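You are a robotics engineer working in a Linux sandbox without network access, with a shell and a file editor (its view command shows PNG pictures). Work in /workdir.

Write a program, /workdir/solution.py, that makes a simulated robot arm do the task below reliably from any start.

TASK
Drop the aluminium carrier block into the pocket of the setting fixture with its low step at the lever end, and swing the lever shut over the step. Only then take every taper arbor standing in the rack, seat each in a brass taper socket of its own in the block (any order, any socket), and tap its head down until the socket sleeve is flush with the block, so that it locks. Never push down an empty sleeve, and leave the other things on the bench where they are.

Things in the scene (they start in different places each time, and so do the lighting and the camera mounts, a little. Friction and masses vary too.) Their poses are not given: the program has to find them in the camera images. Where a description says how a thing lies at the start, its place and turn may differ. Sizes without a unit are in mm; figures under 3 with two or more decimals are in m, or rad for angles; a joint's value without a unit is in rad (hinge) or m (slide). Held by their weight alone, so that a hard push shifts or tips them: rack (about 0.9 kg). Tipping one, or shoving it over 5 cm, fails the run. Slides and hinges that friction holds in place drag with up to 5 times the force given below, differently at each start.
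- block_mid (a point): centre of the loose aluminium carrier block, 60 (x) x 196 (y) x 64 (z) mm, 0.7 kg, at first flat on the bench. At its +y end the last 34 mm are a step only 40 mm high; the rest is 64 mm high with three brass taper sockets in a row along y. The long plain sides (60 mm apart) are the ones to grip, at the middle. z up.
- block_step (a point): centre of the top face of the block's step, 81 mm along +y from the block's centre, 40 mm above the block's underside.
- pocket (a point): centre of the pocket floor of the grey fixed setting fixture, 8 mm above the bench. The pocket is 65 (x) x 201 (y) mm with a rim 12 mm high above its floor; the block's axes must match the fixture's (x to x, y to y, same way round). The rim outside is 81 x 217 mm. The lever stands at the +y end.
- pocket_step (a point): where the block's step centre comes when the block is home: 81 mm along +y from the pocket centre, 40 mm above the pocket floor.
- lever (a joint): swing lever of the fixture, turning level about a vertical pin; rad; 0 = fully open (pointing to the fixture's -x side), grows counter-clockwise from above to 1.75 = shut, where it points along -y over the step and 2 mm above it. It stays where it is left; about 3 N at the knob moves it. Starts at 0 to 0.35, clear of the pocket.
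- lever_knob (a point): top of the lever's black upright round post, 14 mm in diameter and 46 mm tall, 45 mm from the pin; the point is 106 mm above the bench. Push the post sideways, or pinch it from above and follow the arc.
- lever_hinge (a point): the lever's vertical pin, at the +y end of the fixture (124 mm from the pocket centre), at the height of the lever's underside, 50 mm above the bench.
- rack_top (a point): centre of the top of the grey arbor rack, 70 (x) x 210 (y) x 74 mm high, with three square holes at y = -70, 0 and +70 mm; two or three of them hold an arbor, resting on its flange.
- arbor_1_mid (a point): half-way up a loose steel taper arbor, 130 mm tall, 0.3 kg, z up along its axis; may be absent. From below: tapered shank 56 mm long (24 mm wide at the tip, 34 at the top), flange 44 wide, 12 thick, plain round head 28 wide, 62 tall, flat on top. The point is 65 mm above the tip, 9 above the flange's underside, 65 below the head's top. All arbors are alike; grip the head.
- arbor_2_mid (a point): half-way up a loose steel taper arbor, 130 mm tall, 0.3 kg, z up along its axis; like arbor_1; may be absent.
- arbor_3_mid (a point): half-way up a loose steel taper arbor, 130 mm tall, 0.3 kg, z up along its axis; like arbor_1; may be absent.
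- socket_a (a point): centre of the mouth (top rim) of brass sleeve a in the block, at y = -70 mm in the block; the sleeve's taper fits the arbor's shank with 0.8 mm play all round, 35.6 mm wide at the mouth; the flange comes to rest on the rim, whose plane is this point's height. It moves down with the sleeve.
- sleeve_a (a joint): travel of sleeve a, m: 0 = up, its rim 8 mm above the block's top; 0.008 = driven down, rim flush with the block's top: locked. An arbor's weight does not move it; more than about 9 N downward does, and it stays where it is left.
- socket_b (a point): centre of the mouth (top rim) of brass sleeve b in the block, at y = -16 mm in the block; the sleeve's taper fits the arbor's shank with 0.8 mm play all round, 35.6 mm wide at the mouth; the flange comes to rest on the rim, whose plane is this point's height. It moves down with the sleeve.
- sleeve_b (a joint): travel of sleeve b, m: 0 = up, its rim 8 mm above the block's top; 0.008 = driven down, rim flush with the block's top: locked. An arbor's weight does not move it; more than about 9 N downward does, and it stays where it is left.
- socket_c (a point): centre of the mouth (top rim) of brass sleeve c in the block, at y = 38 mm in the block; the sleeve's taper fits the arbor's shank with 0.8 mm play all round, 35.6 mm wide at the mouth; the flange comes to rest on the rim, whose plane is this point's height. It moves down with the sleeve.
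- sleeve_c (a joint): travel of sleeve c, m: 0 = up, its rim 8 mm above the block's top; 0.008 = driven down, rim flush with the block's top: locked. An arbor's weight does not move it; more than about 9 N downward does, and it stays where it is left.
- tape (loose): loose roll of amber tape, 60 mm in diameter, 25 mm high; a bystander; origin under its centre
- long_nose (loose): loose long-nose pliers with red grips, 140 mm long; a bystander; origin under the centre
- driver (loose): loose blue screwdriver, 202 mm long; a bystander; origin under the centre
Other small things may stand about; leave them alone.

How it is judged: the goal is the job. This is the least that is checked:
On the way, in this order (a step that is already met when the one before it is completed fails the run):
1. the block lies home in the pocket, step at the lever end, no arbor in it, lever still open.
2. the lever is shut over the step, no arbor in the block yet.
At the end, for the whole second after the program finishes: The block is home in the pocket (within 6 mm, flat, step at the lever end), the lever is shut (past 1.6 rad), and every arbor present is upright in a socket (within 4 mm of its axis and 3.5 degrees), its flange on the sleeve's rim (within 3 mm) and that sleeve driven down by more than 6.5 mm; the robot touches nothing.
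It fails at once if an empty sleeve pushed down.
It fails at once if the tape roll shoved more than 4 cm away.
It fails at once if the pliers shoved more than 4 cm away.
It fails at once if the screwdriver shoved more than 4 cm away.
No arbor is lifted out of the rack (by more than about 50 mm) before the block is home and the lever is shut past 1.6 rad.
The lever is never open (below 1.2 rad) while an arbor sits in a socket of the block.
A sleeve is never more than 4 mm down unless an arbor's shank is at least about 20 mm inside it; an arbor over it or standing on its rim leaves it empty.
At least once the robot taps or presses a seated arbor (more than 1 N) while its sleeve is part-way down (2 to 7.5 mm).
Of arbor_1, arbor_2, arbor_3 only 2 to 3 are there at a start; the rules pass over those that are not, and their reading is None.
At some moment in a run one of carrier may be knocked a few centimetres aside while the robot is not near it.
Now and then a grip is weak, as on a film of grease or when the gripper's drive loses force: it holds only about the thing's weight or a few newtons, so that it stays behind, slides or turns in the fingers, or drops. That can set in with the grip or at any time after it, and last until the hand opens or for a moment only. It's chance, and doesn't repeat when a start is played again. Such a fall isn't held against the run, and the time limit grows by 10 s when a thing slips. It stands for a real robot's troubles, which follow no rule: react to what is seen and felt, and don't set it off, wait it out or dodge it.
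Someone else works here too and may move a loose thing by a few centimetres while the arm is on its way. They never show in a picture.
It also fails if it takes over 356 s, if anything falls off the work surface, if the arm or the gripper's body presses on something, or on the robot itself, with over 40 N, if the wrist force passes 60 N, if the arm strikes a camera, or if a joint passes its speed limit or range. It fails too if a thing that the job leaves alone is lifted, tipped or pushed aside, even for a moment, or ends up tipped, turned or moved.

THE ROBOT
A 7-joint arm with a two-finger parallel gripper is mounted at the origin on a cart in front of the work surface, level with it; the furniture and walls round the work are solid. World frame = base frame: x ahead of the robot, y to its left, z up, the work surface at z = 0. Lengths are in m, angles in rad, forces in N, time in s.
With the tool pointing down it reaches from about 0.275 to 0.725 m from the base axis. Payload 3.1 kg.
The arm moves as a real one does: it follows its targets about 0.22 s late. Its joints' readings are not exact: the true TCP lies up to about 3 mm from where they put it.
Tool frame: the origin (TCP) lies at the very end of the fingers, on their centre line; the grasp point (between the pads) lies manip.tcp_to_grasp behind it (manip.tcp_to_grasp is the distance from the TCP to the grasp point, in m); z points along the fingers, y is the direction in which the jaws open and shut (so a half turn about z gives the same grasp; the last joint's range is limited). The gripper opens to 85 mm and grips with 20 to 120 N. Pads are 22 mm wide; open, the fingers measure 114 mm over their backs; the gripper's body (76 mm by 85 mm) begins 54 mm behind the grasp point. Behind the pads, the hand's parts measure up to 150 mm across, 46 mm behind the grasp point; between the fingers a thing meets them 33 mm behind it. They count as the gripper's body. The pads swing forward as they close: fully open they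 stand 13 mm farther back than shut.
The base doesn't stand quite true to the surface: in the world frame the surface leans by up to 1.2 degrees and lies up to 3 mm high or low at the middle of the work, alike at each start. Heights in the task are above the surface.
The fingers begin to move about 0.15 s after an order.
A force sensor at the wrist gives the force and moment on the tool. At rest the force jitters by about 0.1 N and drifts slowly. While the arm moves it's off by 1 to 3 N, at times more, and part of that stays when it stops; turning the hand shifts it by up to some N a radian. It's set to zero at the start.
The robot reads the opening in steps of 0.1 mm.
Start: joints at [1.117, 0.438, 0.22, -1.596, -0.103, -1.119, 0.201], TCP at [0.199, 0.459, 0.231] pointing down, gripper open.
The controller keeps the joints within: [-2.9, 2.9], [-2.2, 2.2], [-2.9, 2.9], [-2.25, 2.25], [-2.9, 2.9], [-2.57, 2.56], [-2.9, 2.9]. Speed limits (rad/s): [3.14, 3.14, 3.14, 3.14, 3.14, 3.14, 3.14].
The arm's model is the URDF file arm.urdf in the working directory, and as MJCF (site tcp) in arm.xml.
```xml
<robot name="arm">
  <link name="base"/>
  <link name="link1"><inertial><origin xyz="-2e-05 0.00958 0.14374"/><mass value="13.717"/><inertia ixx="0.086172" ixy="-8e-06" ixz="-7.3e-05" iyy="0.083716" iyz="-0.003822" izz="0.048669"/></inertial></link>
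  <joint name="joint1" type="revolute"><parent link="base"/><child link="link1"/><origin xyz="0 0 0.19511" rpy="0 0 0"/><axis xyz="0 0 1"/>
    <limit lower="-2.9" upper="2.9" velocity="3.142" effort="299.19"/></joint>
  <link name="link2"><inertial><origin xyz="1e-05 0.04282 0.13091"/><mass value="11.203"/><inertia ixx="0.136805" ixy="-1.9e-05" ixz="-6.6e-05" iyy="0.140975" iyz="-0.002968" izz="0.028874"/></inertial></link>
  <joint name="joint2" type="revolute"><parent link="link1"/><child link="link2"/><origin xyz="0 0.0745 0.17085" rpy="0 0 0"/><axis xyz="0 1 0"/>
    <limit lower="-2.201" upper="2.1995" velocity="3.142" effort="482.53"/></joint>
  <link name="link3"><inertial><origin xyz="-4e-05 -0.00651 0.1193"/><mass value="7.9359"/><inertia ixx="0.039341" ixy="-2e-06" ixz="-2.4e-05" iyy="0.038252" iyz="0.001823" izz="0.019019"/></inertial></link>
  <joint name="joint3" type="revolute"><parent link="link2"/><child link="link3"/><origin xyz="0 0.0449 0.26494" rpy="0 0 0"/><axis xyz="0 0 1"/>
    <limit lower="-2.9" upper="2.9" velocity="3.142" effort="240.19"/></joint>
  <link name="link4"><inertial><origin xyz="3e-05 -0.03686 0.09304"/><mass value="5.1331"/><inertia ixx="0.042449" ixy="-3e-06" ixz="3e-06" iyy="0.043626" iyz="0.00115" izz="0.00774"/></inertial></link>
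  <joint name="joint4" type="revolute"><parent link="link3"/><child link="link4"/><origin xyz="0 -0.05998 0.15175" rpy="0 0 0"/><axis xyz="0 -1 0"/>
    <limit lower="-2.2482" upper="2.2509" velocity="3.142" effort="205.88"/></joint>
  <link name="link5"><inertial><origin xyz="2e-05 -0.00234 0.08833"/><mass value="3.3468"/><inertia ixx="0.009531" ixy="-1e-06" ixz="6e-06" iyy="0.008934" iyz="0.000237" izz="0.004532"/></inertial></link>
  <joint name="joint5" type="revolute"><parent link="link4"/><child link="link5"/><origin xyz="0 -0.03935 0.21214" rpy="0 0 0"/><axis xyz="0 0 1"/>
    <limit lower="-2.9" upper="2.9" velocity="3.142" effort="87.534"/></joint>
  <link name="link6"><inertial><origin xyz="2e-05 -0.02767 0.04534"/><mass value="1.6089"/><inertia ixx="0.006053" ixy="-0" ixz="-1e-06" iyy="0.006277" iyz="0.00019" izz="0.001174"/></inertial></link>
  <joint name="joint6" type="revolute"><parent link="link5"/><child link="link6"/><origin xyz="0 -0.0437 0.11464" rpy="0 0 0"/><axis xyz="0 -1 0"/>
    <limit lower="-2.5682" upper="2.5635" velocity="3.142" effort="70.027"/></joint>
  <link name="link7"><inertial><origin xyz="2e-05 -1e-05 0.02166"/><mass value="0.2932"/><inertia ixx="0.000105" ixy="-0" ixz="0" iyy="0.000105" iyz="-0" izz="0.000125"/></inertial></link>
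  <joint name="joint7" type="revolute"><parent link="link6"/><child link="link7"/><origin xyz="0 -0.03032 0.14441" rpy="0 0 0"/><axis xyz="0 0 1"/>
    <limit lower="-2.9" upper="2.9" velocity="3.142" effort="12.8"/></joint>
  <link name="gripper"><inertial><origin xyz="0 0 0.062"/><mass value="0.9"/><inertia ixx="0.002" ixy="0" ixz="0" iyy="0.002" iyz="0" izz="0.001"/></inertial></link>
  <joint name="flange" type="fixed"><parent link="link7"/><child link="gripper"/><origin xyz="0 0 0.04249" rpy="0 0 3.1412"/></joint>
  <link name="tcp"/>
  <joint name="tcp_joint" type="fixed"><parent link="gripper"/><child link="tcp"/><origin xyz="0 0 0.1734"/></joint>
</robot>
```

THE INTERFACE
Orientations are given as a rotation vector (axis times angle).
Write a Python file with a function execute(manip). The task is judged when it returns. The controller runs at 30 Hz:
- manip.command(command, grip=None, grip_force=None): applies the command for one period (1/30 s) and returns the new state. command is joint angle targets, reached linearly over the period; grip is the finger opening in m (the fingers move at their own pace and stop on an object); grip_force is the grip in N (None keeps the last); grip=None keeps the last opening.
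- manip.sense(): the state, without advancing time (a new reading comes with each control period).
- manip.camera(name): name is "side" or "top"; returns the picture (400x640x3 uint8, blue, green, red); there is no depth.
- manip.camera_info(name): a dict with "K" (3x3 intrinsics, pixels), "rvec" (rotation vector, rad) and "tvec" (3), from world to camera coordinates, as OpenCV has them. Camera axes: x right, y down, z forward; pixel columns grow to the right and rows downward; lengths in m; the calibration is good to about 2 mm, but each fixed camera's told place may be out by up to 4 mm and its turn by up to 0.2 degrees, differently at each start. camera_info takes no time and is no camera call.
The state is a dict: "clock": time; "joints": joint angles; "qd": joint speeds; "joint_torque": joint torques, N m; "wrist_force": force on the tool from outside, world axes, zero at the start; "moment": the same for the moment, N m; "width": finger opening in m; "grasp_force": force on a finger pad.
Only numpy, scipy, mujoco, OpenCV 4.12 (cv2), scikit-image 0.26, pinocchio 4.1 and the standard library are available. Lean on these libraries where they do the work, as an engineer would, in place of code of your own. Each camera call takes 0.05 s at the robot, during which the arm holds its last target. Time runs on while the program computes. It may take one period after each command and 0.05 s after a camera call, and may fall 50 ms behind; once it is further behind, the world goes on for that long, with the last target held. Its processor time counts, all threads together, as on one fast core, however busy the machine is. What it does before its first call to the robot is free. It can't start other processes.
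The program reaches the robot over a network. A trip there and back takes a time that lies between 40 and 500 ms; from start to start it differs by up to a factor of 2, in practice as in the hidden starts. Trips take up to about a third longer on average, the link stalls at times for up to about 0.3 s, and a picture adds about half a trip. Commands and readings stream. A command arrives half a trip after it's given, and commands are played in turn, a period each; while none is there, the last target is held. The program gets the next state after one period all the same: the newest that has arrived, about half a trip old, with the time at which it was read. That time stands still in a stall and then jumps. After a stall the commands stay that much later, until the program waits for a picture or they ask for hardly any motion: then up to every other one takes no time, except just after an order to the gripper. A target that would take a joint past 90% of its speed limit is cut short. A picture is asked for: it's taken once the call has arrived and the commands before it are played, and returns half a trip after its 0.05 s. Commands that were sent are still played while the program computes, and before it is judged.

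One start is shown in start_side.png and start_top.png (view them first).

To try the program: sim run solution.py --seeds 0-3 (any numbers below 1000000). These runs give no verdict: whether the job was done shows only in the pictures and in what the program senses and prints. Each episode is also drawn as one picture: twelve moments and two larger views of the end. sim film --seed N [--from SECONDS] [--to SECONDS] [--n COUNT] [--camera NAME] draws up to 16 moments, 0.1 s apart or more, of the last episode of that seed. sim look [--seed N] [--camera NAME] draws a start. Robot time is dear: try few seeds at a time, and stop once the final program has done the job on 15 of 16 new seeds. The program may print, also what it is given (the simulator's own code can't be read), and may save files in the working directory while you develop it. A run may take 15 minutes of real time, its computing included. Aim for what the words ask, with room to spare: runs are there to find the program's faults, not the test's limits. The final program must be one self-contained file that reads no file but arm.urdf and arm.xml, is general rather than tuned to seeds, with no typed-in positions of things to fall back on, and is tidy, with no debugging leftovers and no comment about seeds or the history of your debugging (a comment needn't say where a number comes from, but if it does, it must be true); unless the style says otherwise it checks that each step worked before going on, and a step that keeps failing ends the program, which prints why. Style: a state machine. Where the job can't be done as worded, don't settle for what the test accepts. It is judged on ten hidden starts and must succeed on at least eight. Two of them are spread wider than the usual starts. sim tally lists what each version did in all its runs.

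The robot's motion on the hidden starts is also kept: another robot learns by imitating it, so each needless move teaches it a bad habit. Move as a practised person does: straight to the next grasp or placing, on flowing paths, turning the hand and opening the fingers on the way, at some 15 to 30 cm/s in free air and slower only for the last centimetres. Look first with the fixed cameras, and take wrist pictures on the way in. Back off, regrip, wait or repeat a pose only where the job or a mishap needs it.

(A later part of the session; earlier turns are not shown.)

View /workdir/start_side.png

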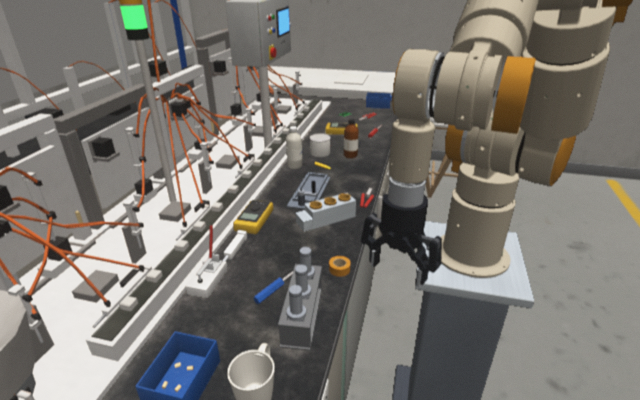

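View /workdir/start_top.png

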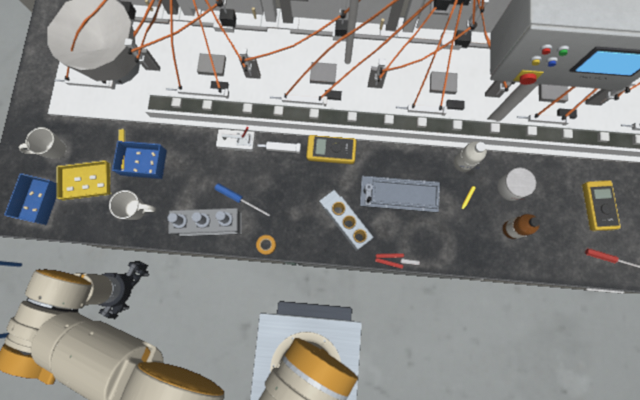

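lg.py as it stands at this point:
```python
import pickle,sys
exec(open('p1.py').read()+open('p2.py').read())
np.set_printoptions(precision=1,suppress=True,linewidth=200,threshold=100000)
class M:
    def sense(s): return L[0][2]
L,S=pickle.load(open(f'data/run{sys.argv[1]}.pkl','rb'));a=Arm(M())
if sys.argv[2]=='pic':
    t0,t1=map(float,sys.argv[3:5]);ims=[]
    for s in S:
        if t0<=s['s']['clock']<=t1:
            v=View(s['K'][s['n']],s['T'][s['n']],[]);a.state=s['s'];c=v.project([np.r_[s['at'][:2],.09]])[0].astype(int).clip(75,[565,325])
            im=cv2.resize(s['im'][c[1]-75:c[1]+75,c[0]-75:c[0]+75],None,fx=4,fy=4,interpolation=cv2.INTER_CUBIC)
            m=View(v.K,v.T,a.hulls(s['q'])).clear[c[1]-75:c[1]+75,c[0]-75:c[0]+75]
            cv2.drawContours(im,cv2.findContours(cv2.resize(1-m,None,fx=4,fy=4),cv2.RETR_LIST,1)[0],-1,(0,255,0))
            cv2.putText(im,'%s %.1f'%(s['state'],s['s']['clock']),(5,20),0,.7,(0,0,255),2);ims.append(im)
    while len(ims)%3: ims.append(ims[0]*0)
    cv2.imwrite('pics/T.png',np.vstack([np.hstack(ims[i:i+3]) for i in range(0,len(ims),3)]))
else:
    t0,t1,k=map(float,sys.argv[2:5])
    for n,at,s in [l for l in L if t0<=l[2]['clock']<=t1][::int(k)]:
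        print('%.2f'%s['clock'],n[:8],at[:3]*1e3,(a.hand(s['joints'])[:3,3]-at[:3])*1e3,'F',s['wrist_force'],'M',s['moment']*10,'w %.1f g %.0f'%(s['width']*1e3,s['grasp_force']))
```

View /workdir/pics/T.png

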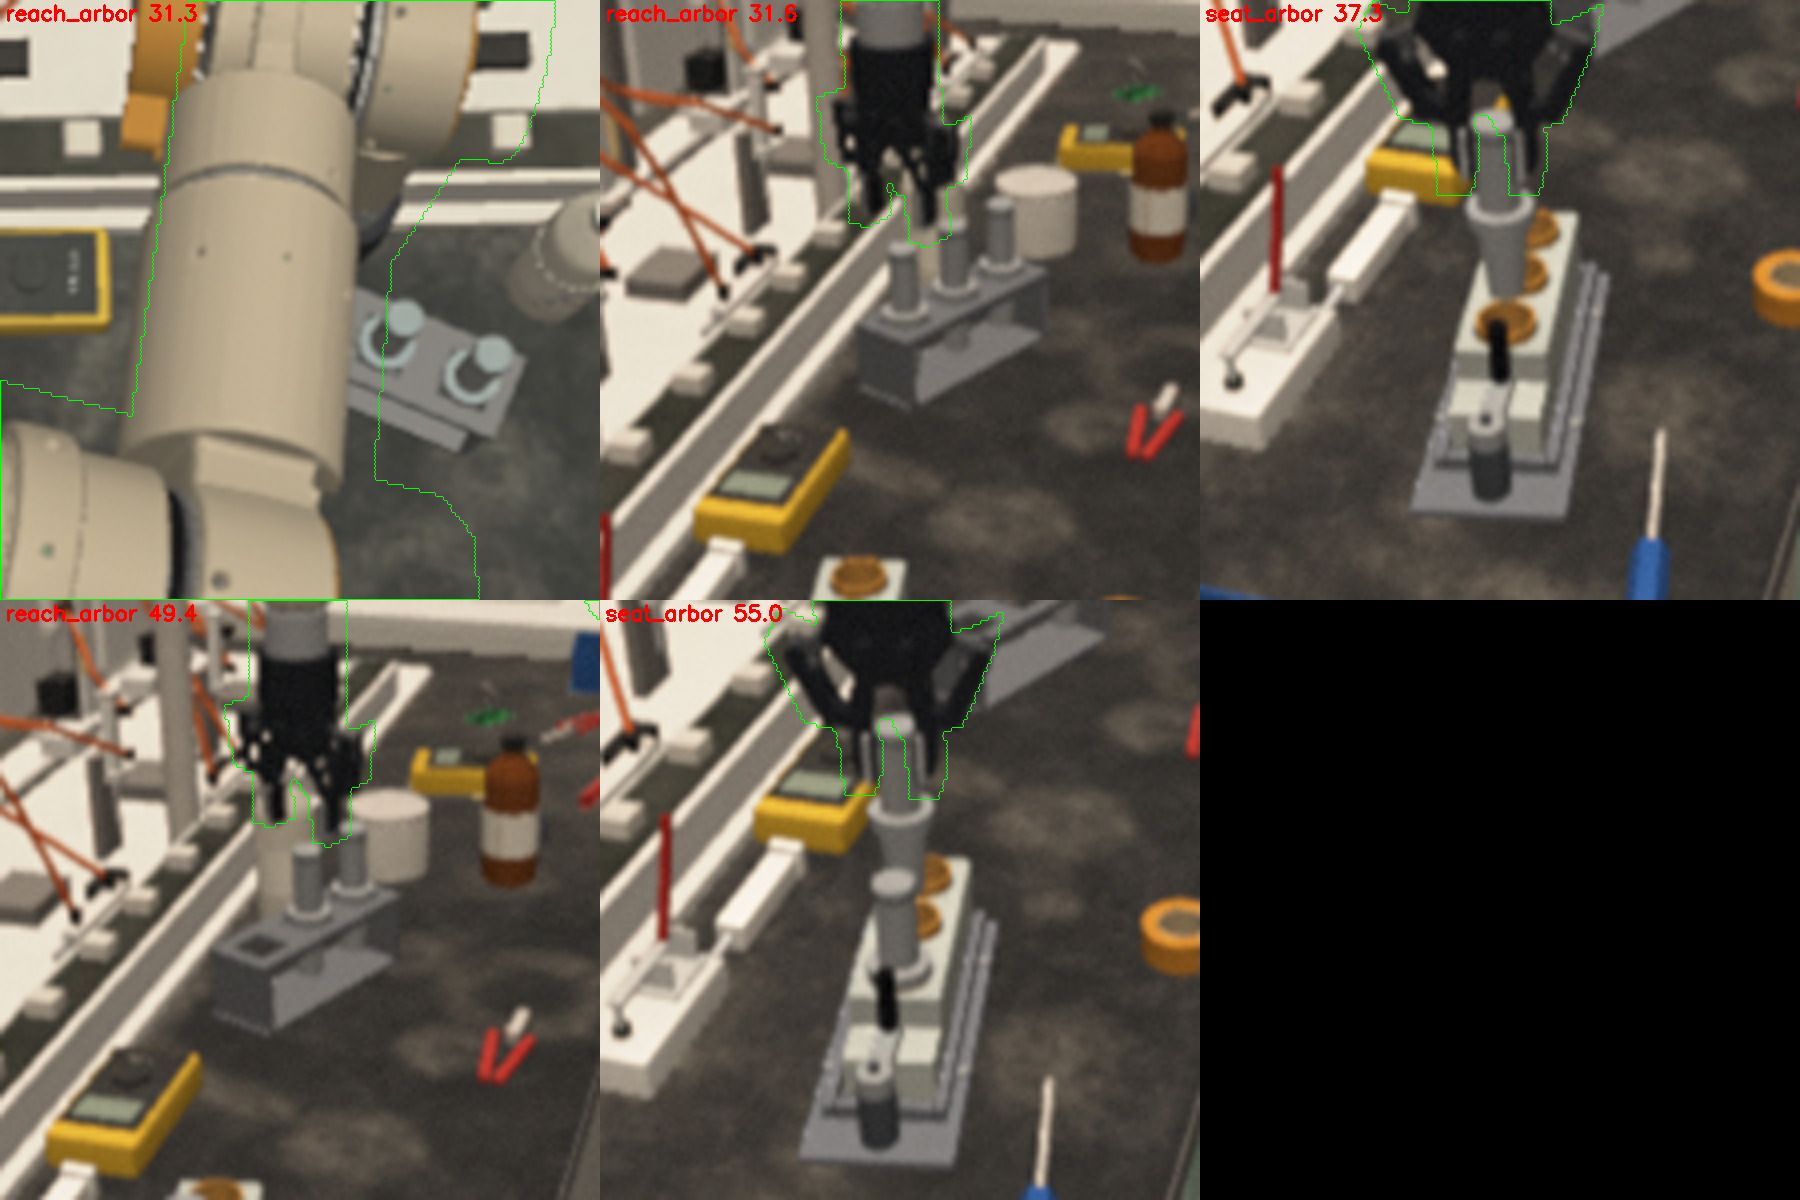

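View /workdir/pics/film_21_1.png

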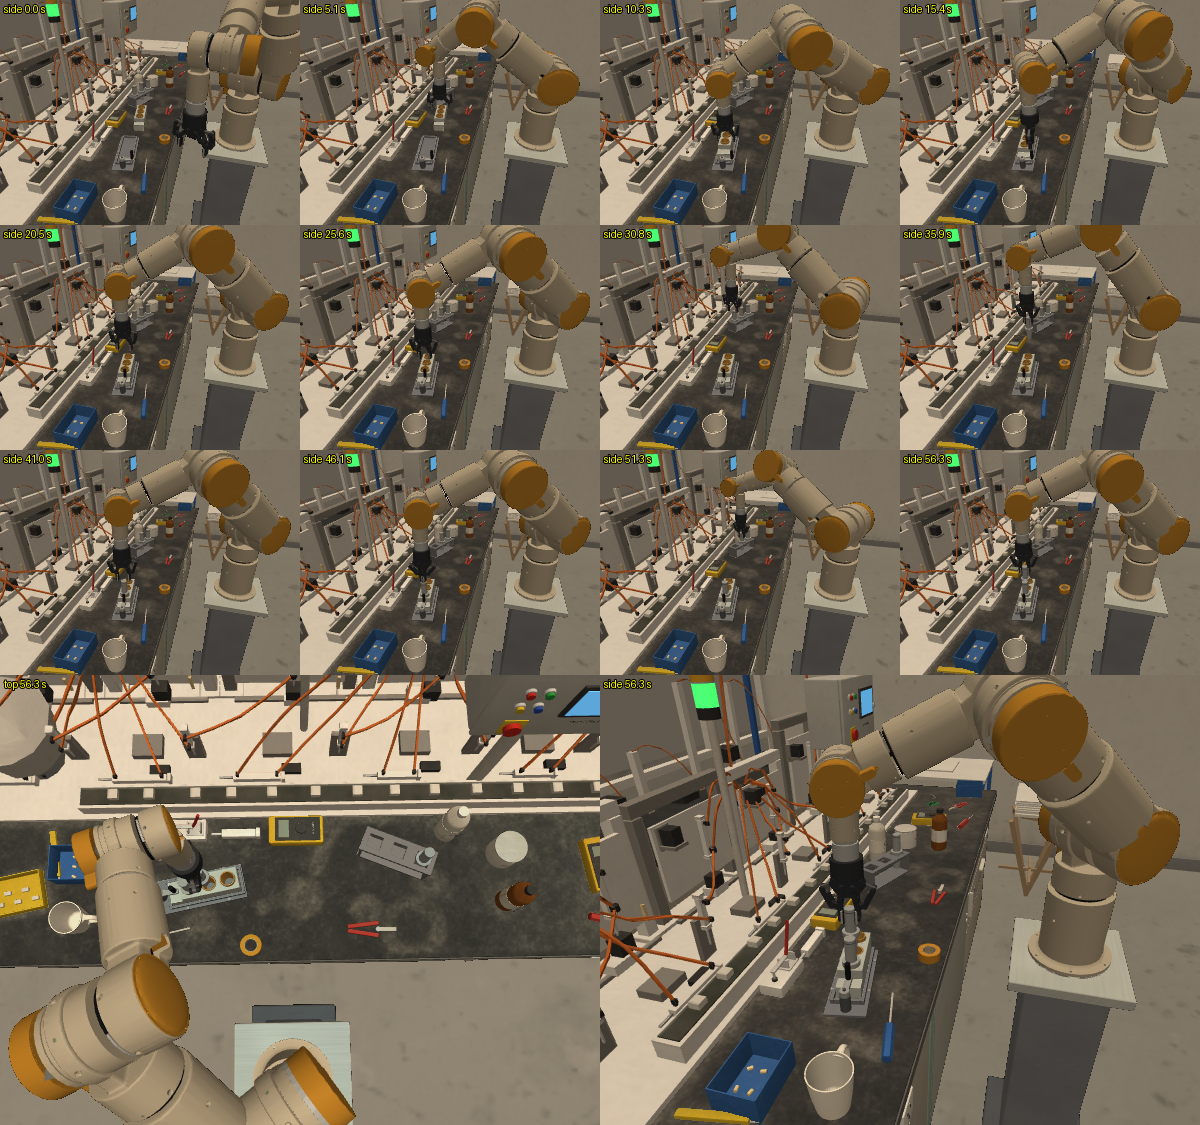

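```bash
cd /workdir; python lg.py 2 3.0 3.7 3; python lg.py 3 2.8 3.5 3; echo; python lg.py 1 5.6 6.9 2; echo; python lg.py 3 11.5 15.2 4; echo;  python lg.py 3 42.5 44 4; python lg.py 3 35.5 37.5 4
```

```text
3.02 reach_bl [429.4 169.2 136. ] [-66.1  80.4  28.3] F [-0.3 -1.4 -0.1] M [-0.4  0.3 -0.1] w 85.0 g 0
3.12 reach_bl [445.1 149.4 129.6] [-64.8  79.2  27.8] F [-0.3 -0.8 -0.1] M [-0.2  0.  -0.1] w 85.0 g 0
3.22 reach_bl [460.7 129.7 123.2] [-66.1  81.1  28.4] F [-0.4 -2.4 -0.6] M [-0.2 -0.  -0.2] w 85.0 g 0
3.31 reach_bl [476.4 109.9 116.8] [-67.7  82.9  28.9] F [ 0.2 -2.3  0.5] M [-0.1  0.  -0.1] w 85.0 g 0
3.41 reach_bl [491.9  90.4 110.5] [-67.7  82.9  28.8] F [-1.3 -0.3  0.9] M [-0.2 -0.1 -0.1] w 85.0 g 0
3.52 reach_bl [505.2  73.6 105. ] [-61.9  77.2  26.6] F [ 0.1 -0.1  1.2] M [-0.2  0.2 -0.2] w 85.0 g 0
3.60 reach_bl [512.8  64.1 101.9] [-56.4  72.3  24.9] F [-0.8 -0.7  0.5] M [-0.1 -0.3  0. ] w 85.0 g 0
2.81 reach_bl [372.7 191.2 146.5] [-50.8  83.2  29. ] F [ 0.1 -0.1 -0.7] M [-0.3  0.1 -0.1] w 85.0 g 0
2.91 reach_bl [386.3 170.1 139.8] [-50.8  83.4  28.9] F [-0.8 -0.2 -2.2] M [-0.3 -0.  -0. ] w 85.0 g 0
3.00 reach_bl [399.9 148.9 133.2] [-52.7  85.9  29.6] F [-0.2  0.3 -0.8] M [ 0.  -0.1 -0.1] w 85.0 g 0
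3.11 reach_bl [413.6 127.8 126.6] [-54.7  82.8  27.9] F [-2.8  0.7 -1.3] M [-0.5  0.4 -0. ] w 85.0 g 0
3.21 reach_bl [427.2 106.7 120. ] [-55.   83.2  27.8] F [-0.6 -1.1 -0.1] M [-0.3  0.  -0.2] w 85.0 g 0
3.30 reach_bl [440.9  85.6 113.4] [-56.1  85.4  28.5] F [ 0.5 -0.4 -0.4] M [-0.2  0.1  0. ] w 85.0 g 0
3.40 reach_bl [453.6  65.8 107.2] [-55.3  84.4  28. ] F [-1.  -0.6 -0.7] M [-0.3  0.1 -0.1] w 85.0 g 0
3.48 reach_bl [462.5  52.  102.9] [-53.   80.8  26.8] F [-0.4  0.7  0.6] M [-0.2 -0.   0.1] w 85.0 g 0

5.63 grip_blo [545.  -41.9  31. ] [-0.3  0.   5.2] F [ 1.3  1.8 -0.1] M [-0.2 -0.1 -0.1] w 85.0 g 0
5.69 grip_blo [545.  -41.9  31. ] [-0.3  0.   3. ] F [ 0.9  1.3 -0.5] M [ 0.  -0.  -0.2] w 85.0 g 0
5.77 grip_blo [545.  -41.9  31. ] [-0.1  0.   1.6] F [1.1 1.4 0. ] M [ 0.  -0.  -0.3] w 85.0 g 0
5.83 grip_blo [545.  -41.9  31. ] [0.1 0.1 1.1] F [1.2 1.2 0.1] M [-0.1 -0.1 -0.1] w 85.0 g 0
5.89 grip_blo [545.  -41.9  31. ] [0.3 0.1 0.9] F [ 0.9  1.3 -0.1] M [-0.1 -0.1 -0.2] w 83.6 g 0
5.97 grip_blo [545.  -41.9  31. ] [0.3 0.1 0.6] F [0.7 1.4 0.1] M [-0.3 -0.  -0.2] w 73.9 g 0
6.03 grip_blo [545.  -41.9  31. ] [0.3 0.1 0.5] F [0.8 1.2 0.4] M [-0.1 -0.  -0.2] w 64.6 g 0
6.08 grip_blo [545.  -41.9  31. ] [1.2 0.  1.2] F [-3.3  2.6 -1.3] M [ 2.1  9.7 -0.2] w 58.7 g 93
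6.17 grip_blo [545.  -41.9  31. ] [ 1.1 -0.2  1.1] F [2.1 2.9 5.3] M [ 2.9 -0.8 -0. ] w 58.7 g 94
6.23 carry_bl [545.  -41.9  31.1] [ 1.1 -0.2  0.9] F [1.6 4.1 9.7] M [ 4.8  1.5 -0. ] w 58.7 g 95
6.30 carry_bl [545.  -41.9  32.1] [ 1.1 -0.2 -0. ] F [ 1.5  3.7 10.3] M [ 4.3  2.3 -0.1] w 58.7 g 95
6.37 carry_bl [545.  -41.9  35.1] [ 1.1 -0.2 -3.1] F [ 1.3  3.7 10.5] M [ 4.2  2.3 -0.3] w 58.7 g 95
6.43 carry_bl [545.  -41.9  41.9] [ 1.1 -0.2 -9.8] F [ 1.5  4.  10.6] M [ 4.5  2.4 -0.2] w 58.7 g 95
6.49 carry_bl [545.  -41.8  52.9] [  1.1  -0.3 -20.8] F [ 1.4  3.7 10.3] M [ 4.   2.3 -0.4] w 58.7 g 95
6.57 carry_bl [544.9 -40.5  66.4] [  1.2  -1.7 -34.3] F [ 1.5  3.9 10.3] M [ 4.4  2.2 -0.2] w 58.7 g 95
6.62 carry_bl [544.6 -35.9  78.9] [  1.4  -6.2 -46.8] F [ 1.4  3.7 10.3] M [ 4.   2.2 -0.2] w 58.7 g 95
6.71 carry_bl [544.2 -26.7  87.8] [  1.9 -15.4 -55.7] F [2.5 1.2 3.4] M [-0.3 -1.9 -0.4] w 58.7 g 94
6.78 carry_bl [543.5 -13.2  92.8] [ -0.4 -28.1 -59.6] F [  0.2   2.4 -11. ] M [ 1.5  0.5 -0.3] w 58.7 g 92
6.83 carry_bl [542.6   3.2  95.2] [ -1.8 -44.5 -55.7] F [ -1.1   2.7 -11.5] M [ 1.   2.6 -0. ] w 58.7 g 92
6.90 carry_bl [541.7  20.4  96.9] [  0.5 -62.7 -45.4] F [ 2.1  0.9 -8.3] M [-0.5 -1.1 -0.1] w 58.7 g 92

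11.50 place_bl [555.2 321.7  54.4] [ 0.7 -8.3 17.8] F [-0.9 -1.7 -7.5] M [-0.8  0.  -0. ] w 58.7 g 90
11.64 place_bl [555.2 321.7  54. ] [ 0.3 -4.6 12.1] F [-0.1 -2.  -7.5] M [-0.6  0.  -0.1] w 58.7 g 90
11.78 place_bl [555.2 321.7  53.4] [-0.5 -1.6  5.5] F [-1.4 -1.5 -8.4] M [-0.3  0.5 -0.1] w 58.7 g 90
11.91 place_bl [555.2 321.7  52.6] [-0.4 -0.6  3. ] F [-0.2 -1.5 -8.1] M [-0.7  0.1 -0. ] w 58.7 g 90
12.05 place_bl [555.2 321.7  51.8] [ 0.1 -0.1  2.7] F [-0.7 -1.5 -7.9] M [-0.7 -0.  -0. ] w 58.7 g 90
12.18 place_bl [555.2 321.7  51. ] [0.2 0.  2.6] F [-0.8 -1.6 -7.7] M [-0.6  0.2 -0. ] w 58.7 g 90
12.31 place_bl [555.2 321.7  50.2] [0.2 0.1 2.6] F [-0.8 -1.5 -7.6] M [-0.8  0.2 -0.1] w 58.7 g 90
12.44 place_bl [555.2 321.7  49.4] [0.3 0.2 2.5] F [-0.7 -1.6 -7.8] M [-0.8  0.2  0.1] w 58.7 g 90
12.58 place_bl [555.2 321.7  48.6] [0.3 0.3 2.5] F [-0.7 -1.3 -8. ] M [-0.8  0.2  0. ] w 58.7 g 90
12.72 place_bl [555.2 321.7  47.8] [0.4 0.3 2.5] F [-0.8 -1.3 -7.8] M [-0.8  0.2 -0. ] w 58.7 g 90
12.85 place_bl [555.2 321.7  47. ] [0.5 0.4 2.6] F [-0.9 -1.5 -7.7] M [-0.8  0.2 -0.1] w 58.7 g 90
12.97 place_bl [555.2 321.7  46.2] [0.5 0.5 2.7] F [-0.6 -1.3 -7.9] M [-0.8  0.2 -0.1] w 58.7 g 90
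13.12 place_bl [555.2 321.7  45.4] [0.6 0.5 2.7] F [-0.9 -1.5 -7.8] M [-0.9  0.1 -0.1] w 58.7 g 90
13.25 place_bl [555.2 321.7  44.6] [0.7 0.5 2.7] F [-0.9 -1.8 -7.8] M [-1.1  0.3 -0.1] w 58.7 g 90
13.37 place_bl [555.2 321.7  43.8] [0.8 0.5 2.9] F [-0.6 -1.9 -7.6] M [-1.3  0.2 -0.2] w 58.7 g 90
13.52 place_bl [555.2 321.7  43. ] [0.3 0.4 2.5] F [-0.7 -1.5 -8.1] M [-0.7  0.3 -0. ] w 58.7 g 90
13.64 place_bl [555.2 321.7  42.2] [0.2 0.1 2.5] F [-0.3 -1.5 -7.8] M [-0.9  0.1 -0. ] w 58.7 g 90
13.76 place_bl [555.2 321.7  41.4] [0.1 0.2 2.5] F [-1.  -1.6 -7.5] M [-0.6  0.1 -0.1] w 58.7 g 90
13.91 place_bl [555.2 321.7  40.6] [0.  0.1 2.4] F [-0.6 -1.4 -7.8] M [-0.9  0.2  0. ] w 58.7 g 90
14.04 place_bl [555.2 321.7  39.8] [0.  0.  2.4] F [-1.  -1.1 -7.6] M [-0.8  0.2  0. ] w 58.7 g 90
14.18 place_bl [555.2 321.7  39. ] [0.  0.  2.4] F [-0.7 -1.3 -7.7] M [-0.6  0.2 -0. ] w 58.7 g 90
14.32 place_bl [555.2 321.7  38.2] [0.  0.  2.3] F [-0.7 -1.2 -7.5] M [-1.   0.3 -0.2] w 58.7 g 90
14.45 place_bl [555.2 321.7  37.4] [0.1 0.1 2.7] F [-1.3 -0.8 -3.9] M [-2.9  2.2 -0.6] w 58.7 g 90
14.56 place_bl [555.2 321.7  40.1] [ 0.3  0.1 -0.4] F [-2.  -0.5 -0.7] M [-4.6  4.2 -1.2] w 58.7 g 91
14.72 place_bl [555.2 321.7  40.1] [ 0.5  0.2 -0.9] F [-3.   0.8  5.9] M [-6.7  7.6 -2.1] w 58.7 g 92
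14.84 place_bl [555.2 321.7  40.1] [ 0.6  0.2 -1.2] F [-0.7 -1.7 -0.5] M [-0.3 -0.3 -0. ] w 62.3 g 0
14.97 shut_lev [555.2 321.7  41.2] [ 0.5  0.1 -2.3] F [-1.1 -1.3 -0.2] M [-0.4  0.2 -0.1] w 80.4 g 0
15.11 shut_lev [555.2 321.7  54. ] [  0.5  -0.1 -15.1] F [-0.7 -1.6 -0.1] M [-0.5  0.  -0.1] w 85.0 g 0

42.52 seat_arb [553.6 362.2 120.5] [-0.2  0.2 21.7] F [-0.6 -0.8 -3.2] M [ 0.   0.2 -0.1] w 26.4 g 79
42.67 seat_arb [553.6 362.2 118.3] [-0.3 -0.  13.2] F [-0.4 -0.1 -2.7] M [-0.1 -0.  -0.1] w 26.4 g 79
42.80 seat_arb [553.6 362.2 118. ] [-0.1  0.2  7.2] F [ 0.5 -0.2 -3.5] M [-0.2  0.4  0.1] w 26.4 g 79
42.93 seat_arb [553.6 362.2 116.8] [-0.3  0.   4.3] F [-1.   0.  -3.1] M [-2.   2.2  0. ] w 26.4 g 79
43.05 seat_arb [553.6 362.2 115.6] [-0.4 -0.1  3.6] F [-1.7 -0.9 -3.4] M [-2.8  3.5 -0.1] w 26.4 g 79
43.18 seat_arb [553.6 362.2 114.4] [-0.2  0.1  3.8] F [-1.2 -0.6 -2.3] M [-3.   3.8  0.1] w 26.4 g 79
43.33 seat_arb [553.6 362.2 113.2] [-0.1  0.1  3.7] F [-1.7 -1.  -2.7] M [-3.3  4.   0. ] w 26.4 g 79
43.47 seat_arb [553.6 362.2 112. ] [-0.2  0.1  3.5] F [-1.8 -1.4 -2.5] M [-3.7  4.4  0.1] w 26.4 g 79
43.60 seat_arb [553.6 362.2 112. ] [-0.   0.1  2.3] F [-1.1 -1.1 -2.8] M [-3.5  3.8 -0. ] w 26.4 g 79
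43.73 seat_arb [553.6 362.2 112. ] [0.1 0.2 1.9] F [-3.7 -1.4  5.8] M [-4.   9.1  0.1] w 26.4 g 80
43.85 seat_arb [553.6 362.2 112. ] [0.8 0.8 1. ] F [ 0.5  0.6 -0.2] M [ 0.4 -0.5 -0.1] w 33.5 g 0
44.00 tap_arbo [553.6 362.2 113.5] [ 0.5  0.6 -1.2] F [-0.2 -0.  -0.1] M [-0.4  0.2  0. ] w 42.0 g 0
35.52 grip_arb [ 531.5 -324.8  156.5] [-0.   0.1 13.5] F [-0.1 -0.1 -0.1] M [-0.2  0.1 -0. ] w 56.0 g 0
35.63 grip_arb [ 531.5 -324.8  143.3] [-0.1  0.2 26.1] F [ 0.3 -0.5  0.1] M [-0.1  0.  -0.1] w 56.0 g 0
35.78 grip_arb [ 531.5 -324.8  130. ] [ 1.5 -0.7 35.8] F [ 1.  -0.9  0.7] M [-0.4 -0.2 -0. ] w 56.0 g 0
35.91 grip_arb [ 531.5 -324.8  117.3] [ 0.3 -0.9 38.2] F [0.  0.7 0.2] M [-0.2  0.2 -0.1] w 56.0 g 0
36.04 grip_arb [ 531.5 -324.8  109.6] [-0.8 -1.3 32.8] F [0.1 0.  0.4] M [-0.3  0.1 -0.2] w 56.0 g 0
36.18 grip_arb [ 531.5 -324.8  108. ] [-1.1 -1.9 20.7] F [0.5 1.  0.2] M [-0.2  0.1 -0.2] w 56.0 g 0
36.32 grip_arb [ 531.5 -324.8  108. ] [-1.4 -1.6  9.2] F [ 0.9 -0.1 -0.6] M [-0.5  0.1 -0. ] w 56.0 g 0
36.45 grip_arb [ 531.5 -324.8  108. ] [-0.7 -0.5  2.9] F [-0.2 -0.7 -0.3] M [-0.1 -0.1 -0. ] w 56.0 g 0
36.58 grip_arb [ 531.5 -324.8  108. ] [ 0.  -0.2  1.2] F [ 0.1 -0.4 -0.2] M [-0.3 -0.1 -0.1] w 56.0 g 0
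36.72 grip_arb [ 531.5 -324.8  108. ] [ 0.3 -0.1  0.7] F [ 0.1 -0.2 -0.2] M [-0.3  0.1  0. ] w 46.5 g 0
36.85 grip_arb [ 531.5 -324.8  108. ] [0.  0.  0.4] F [-2.2  2.9 17.4] M [ 4.5 -0.5  0.1] w 26.9 g 50
36.98 grip_arb [ 531.5 -324.8  108. ] [ 0.4 -0.2  0.6] F [0.6 0.5 3.8] M [ 1.9 -0.4  0. ] w 26.4 g 79
37.12 grip_arb [ 531.5 -324.8  109. ] [ 0.4 -0.2 -0.4] F [0.8 0.4 2.6] M [ 1.6 -0.9 -0.2] w 26.4 g 79
37.24 grip_arb [ 531.5 -324.8  116.3] [ 0.4 -0.2 -7.7] F [0.6 1.3 6.6] M [ 3.1 -0.7 -0. ] w 26.4 g 79
37.38 grip_arb [ 531.5 -324.8  133.2] [  0.4  -0.2 -24.7] F [0.5 1.4 7.8] M [ 3.8 -0.7  0. ] w 26.4 g 79
```

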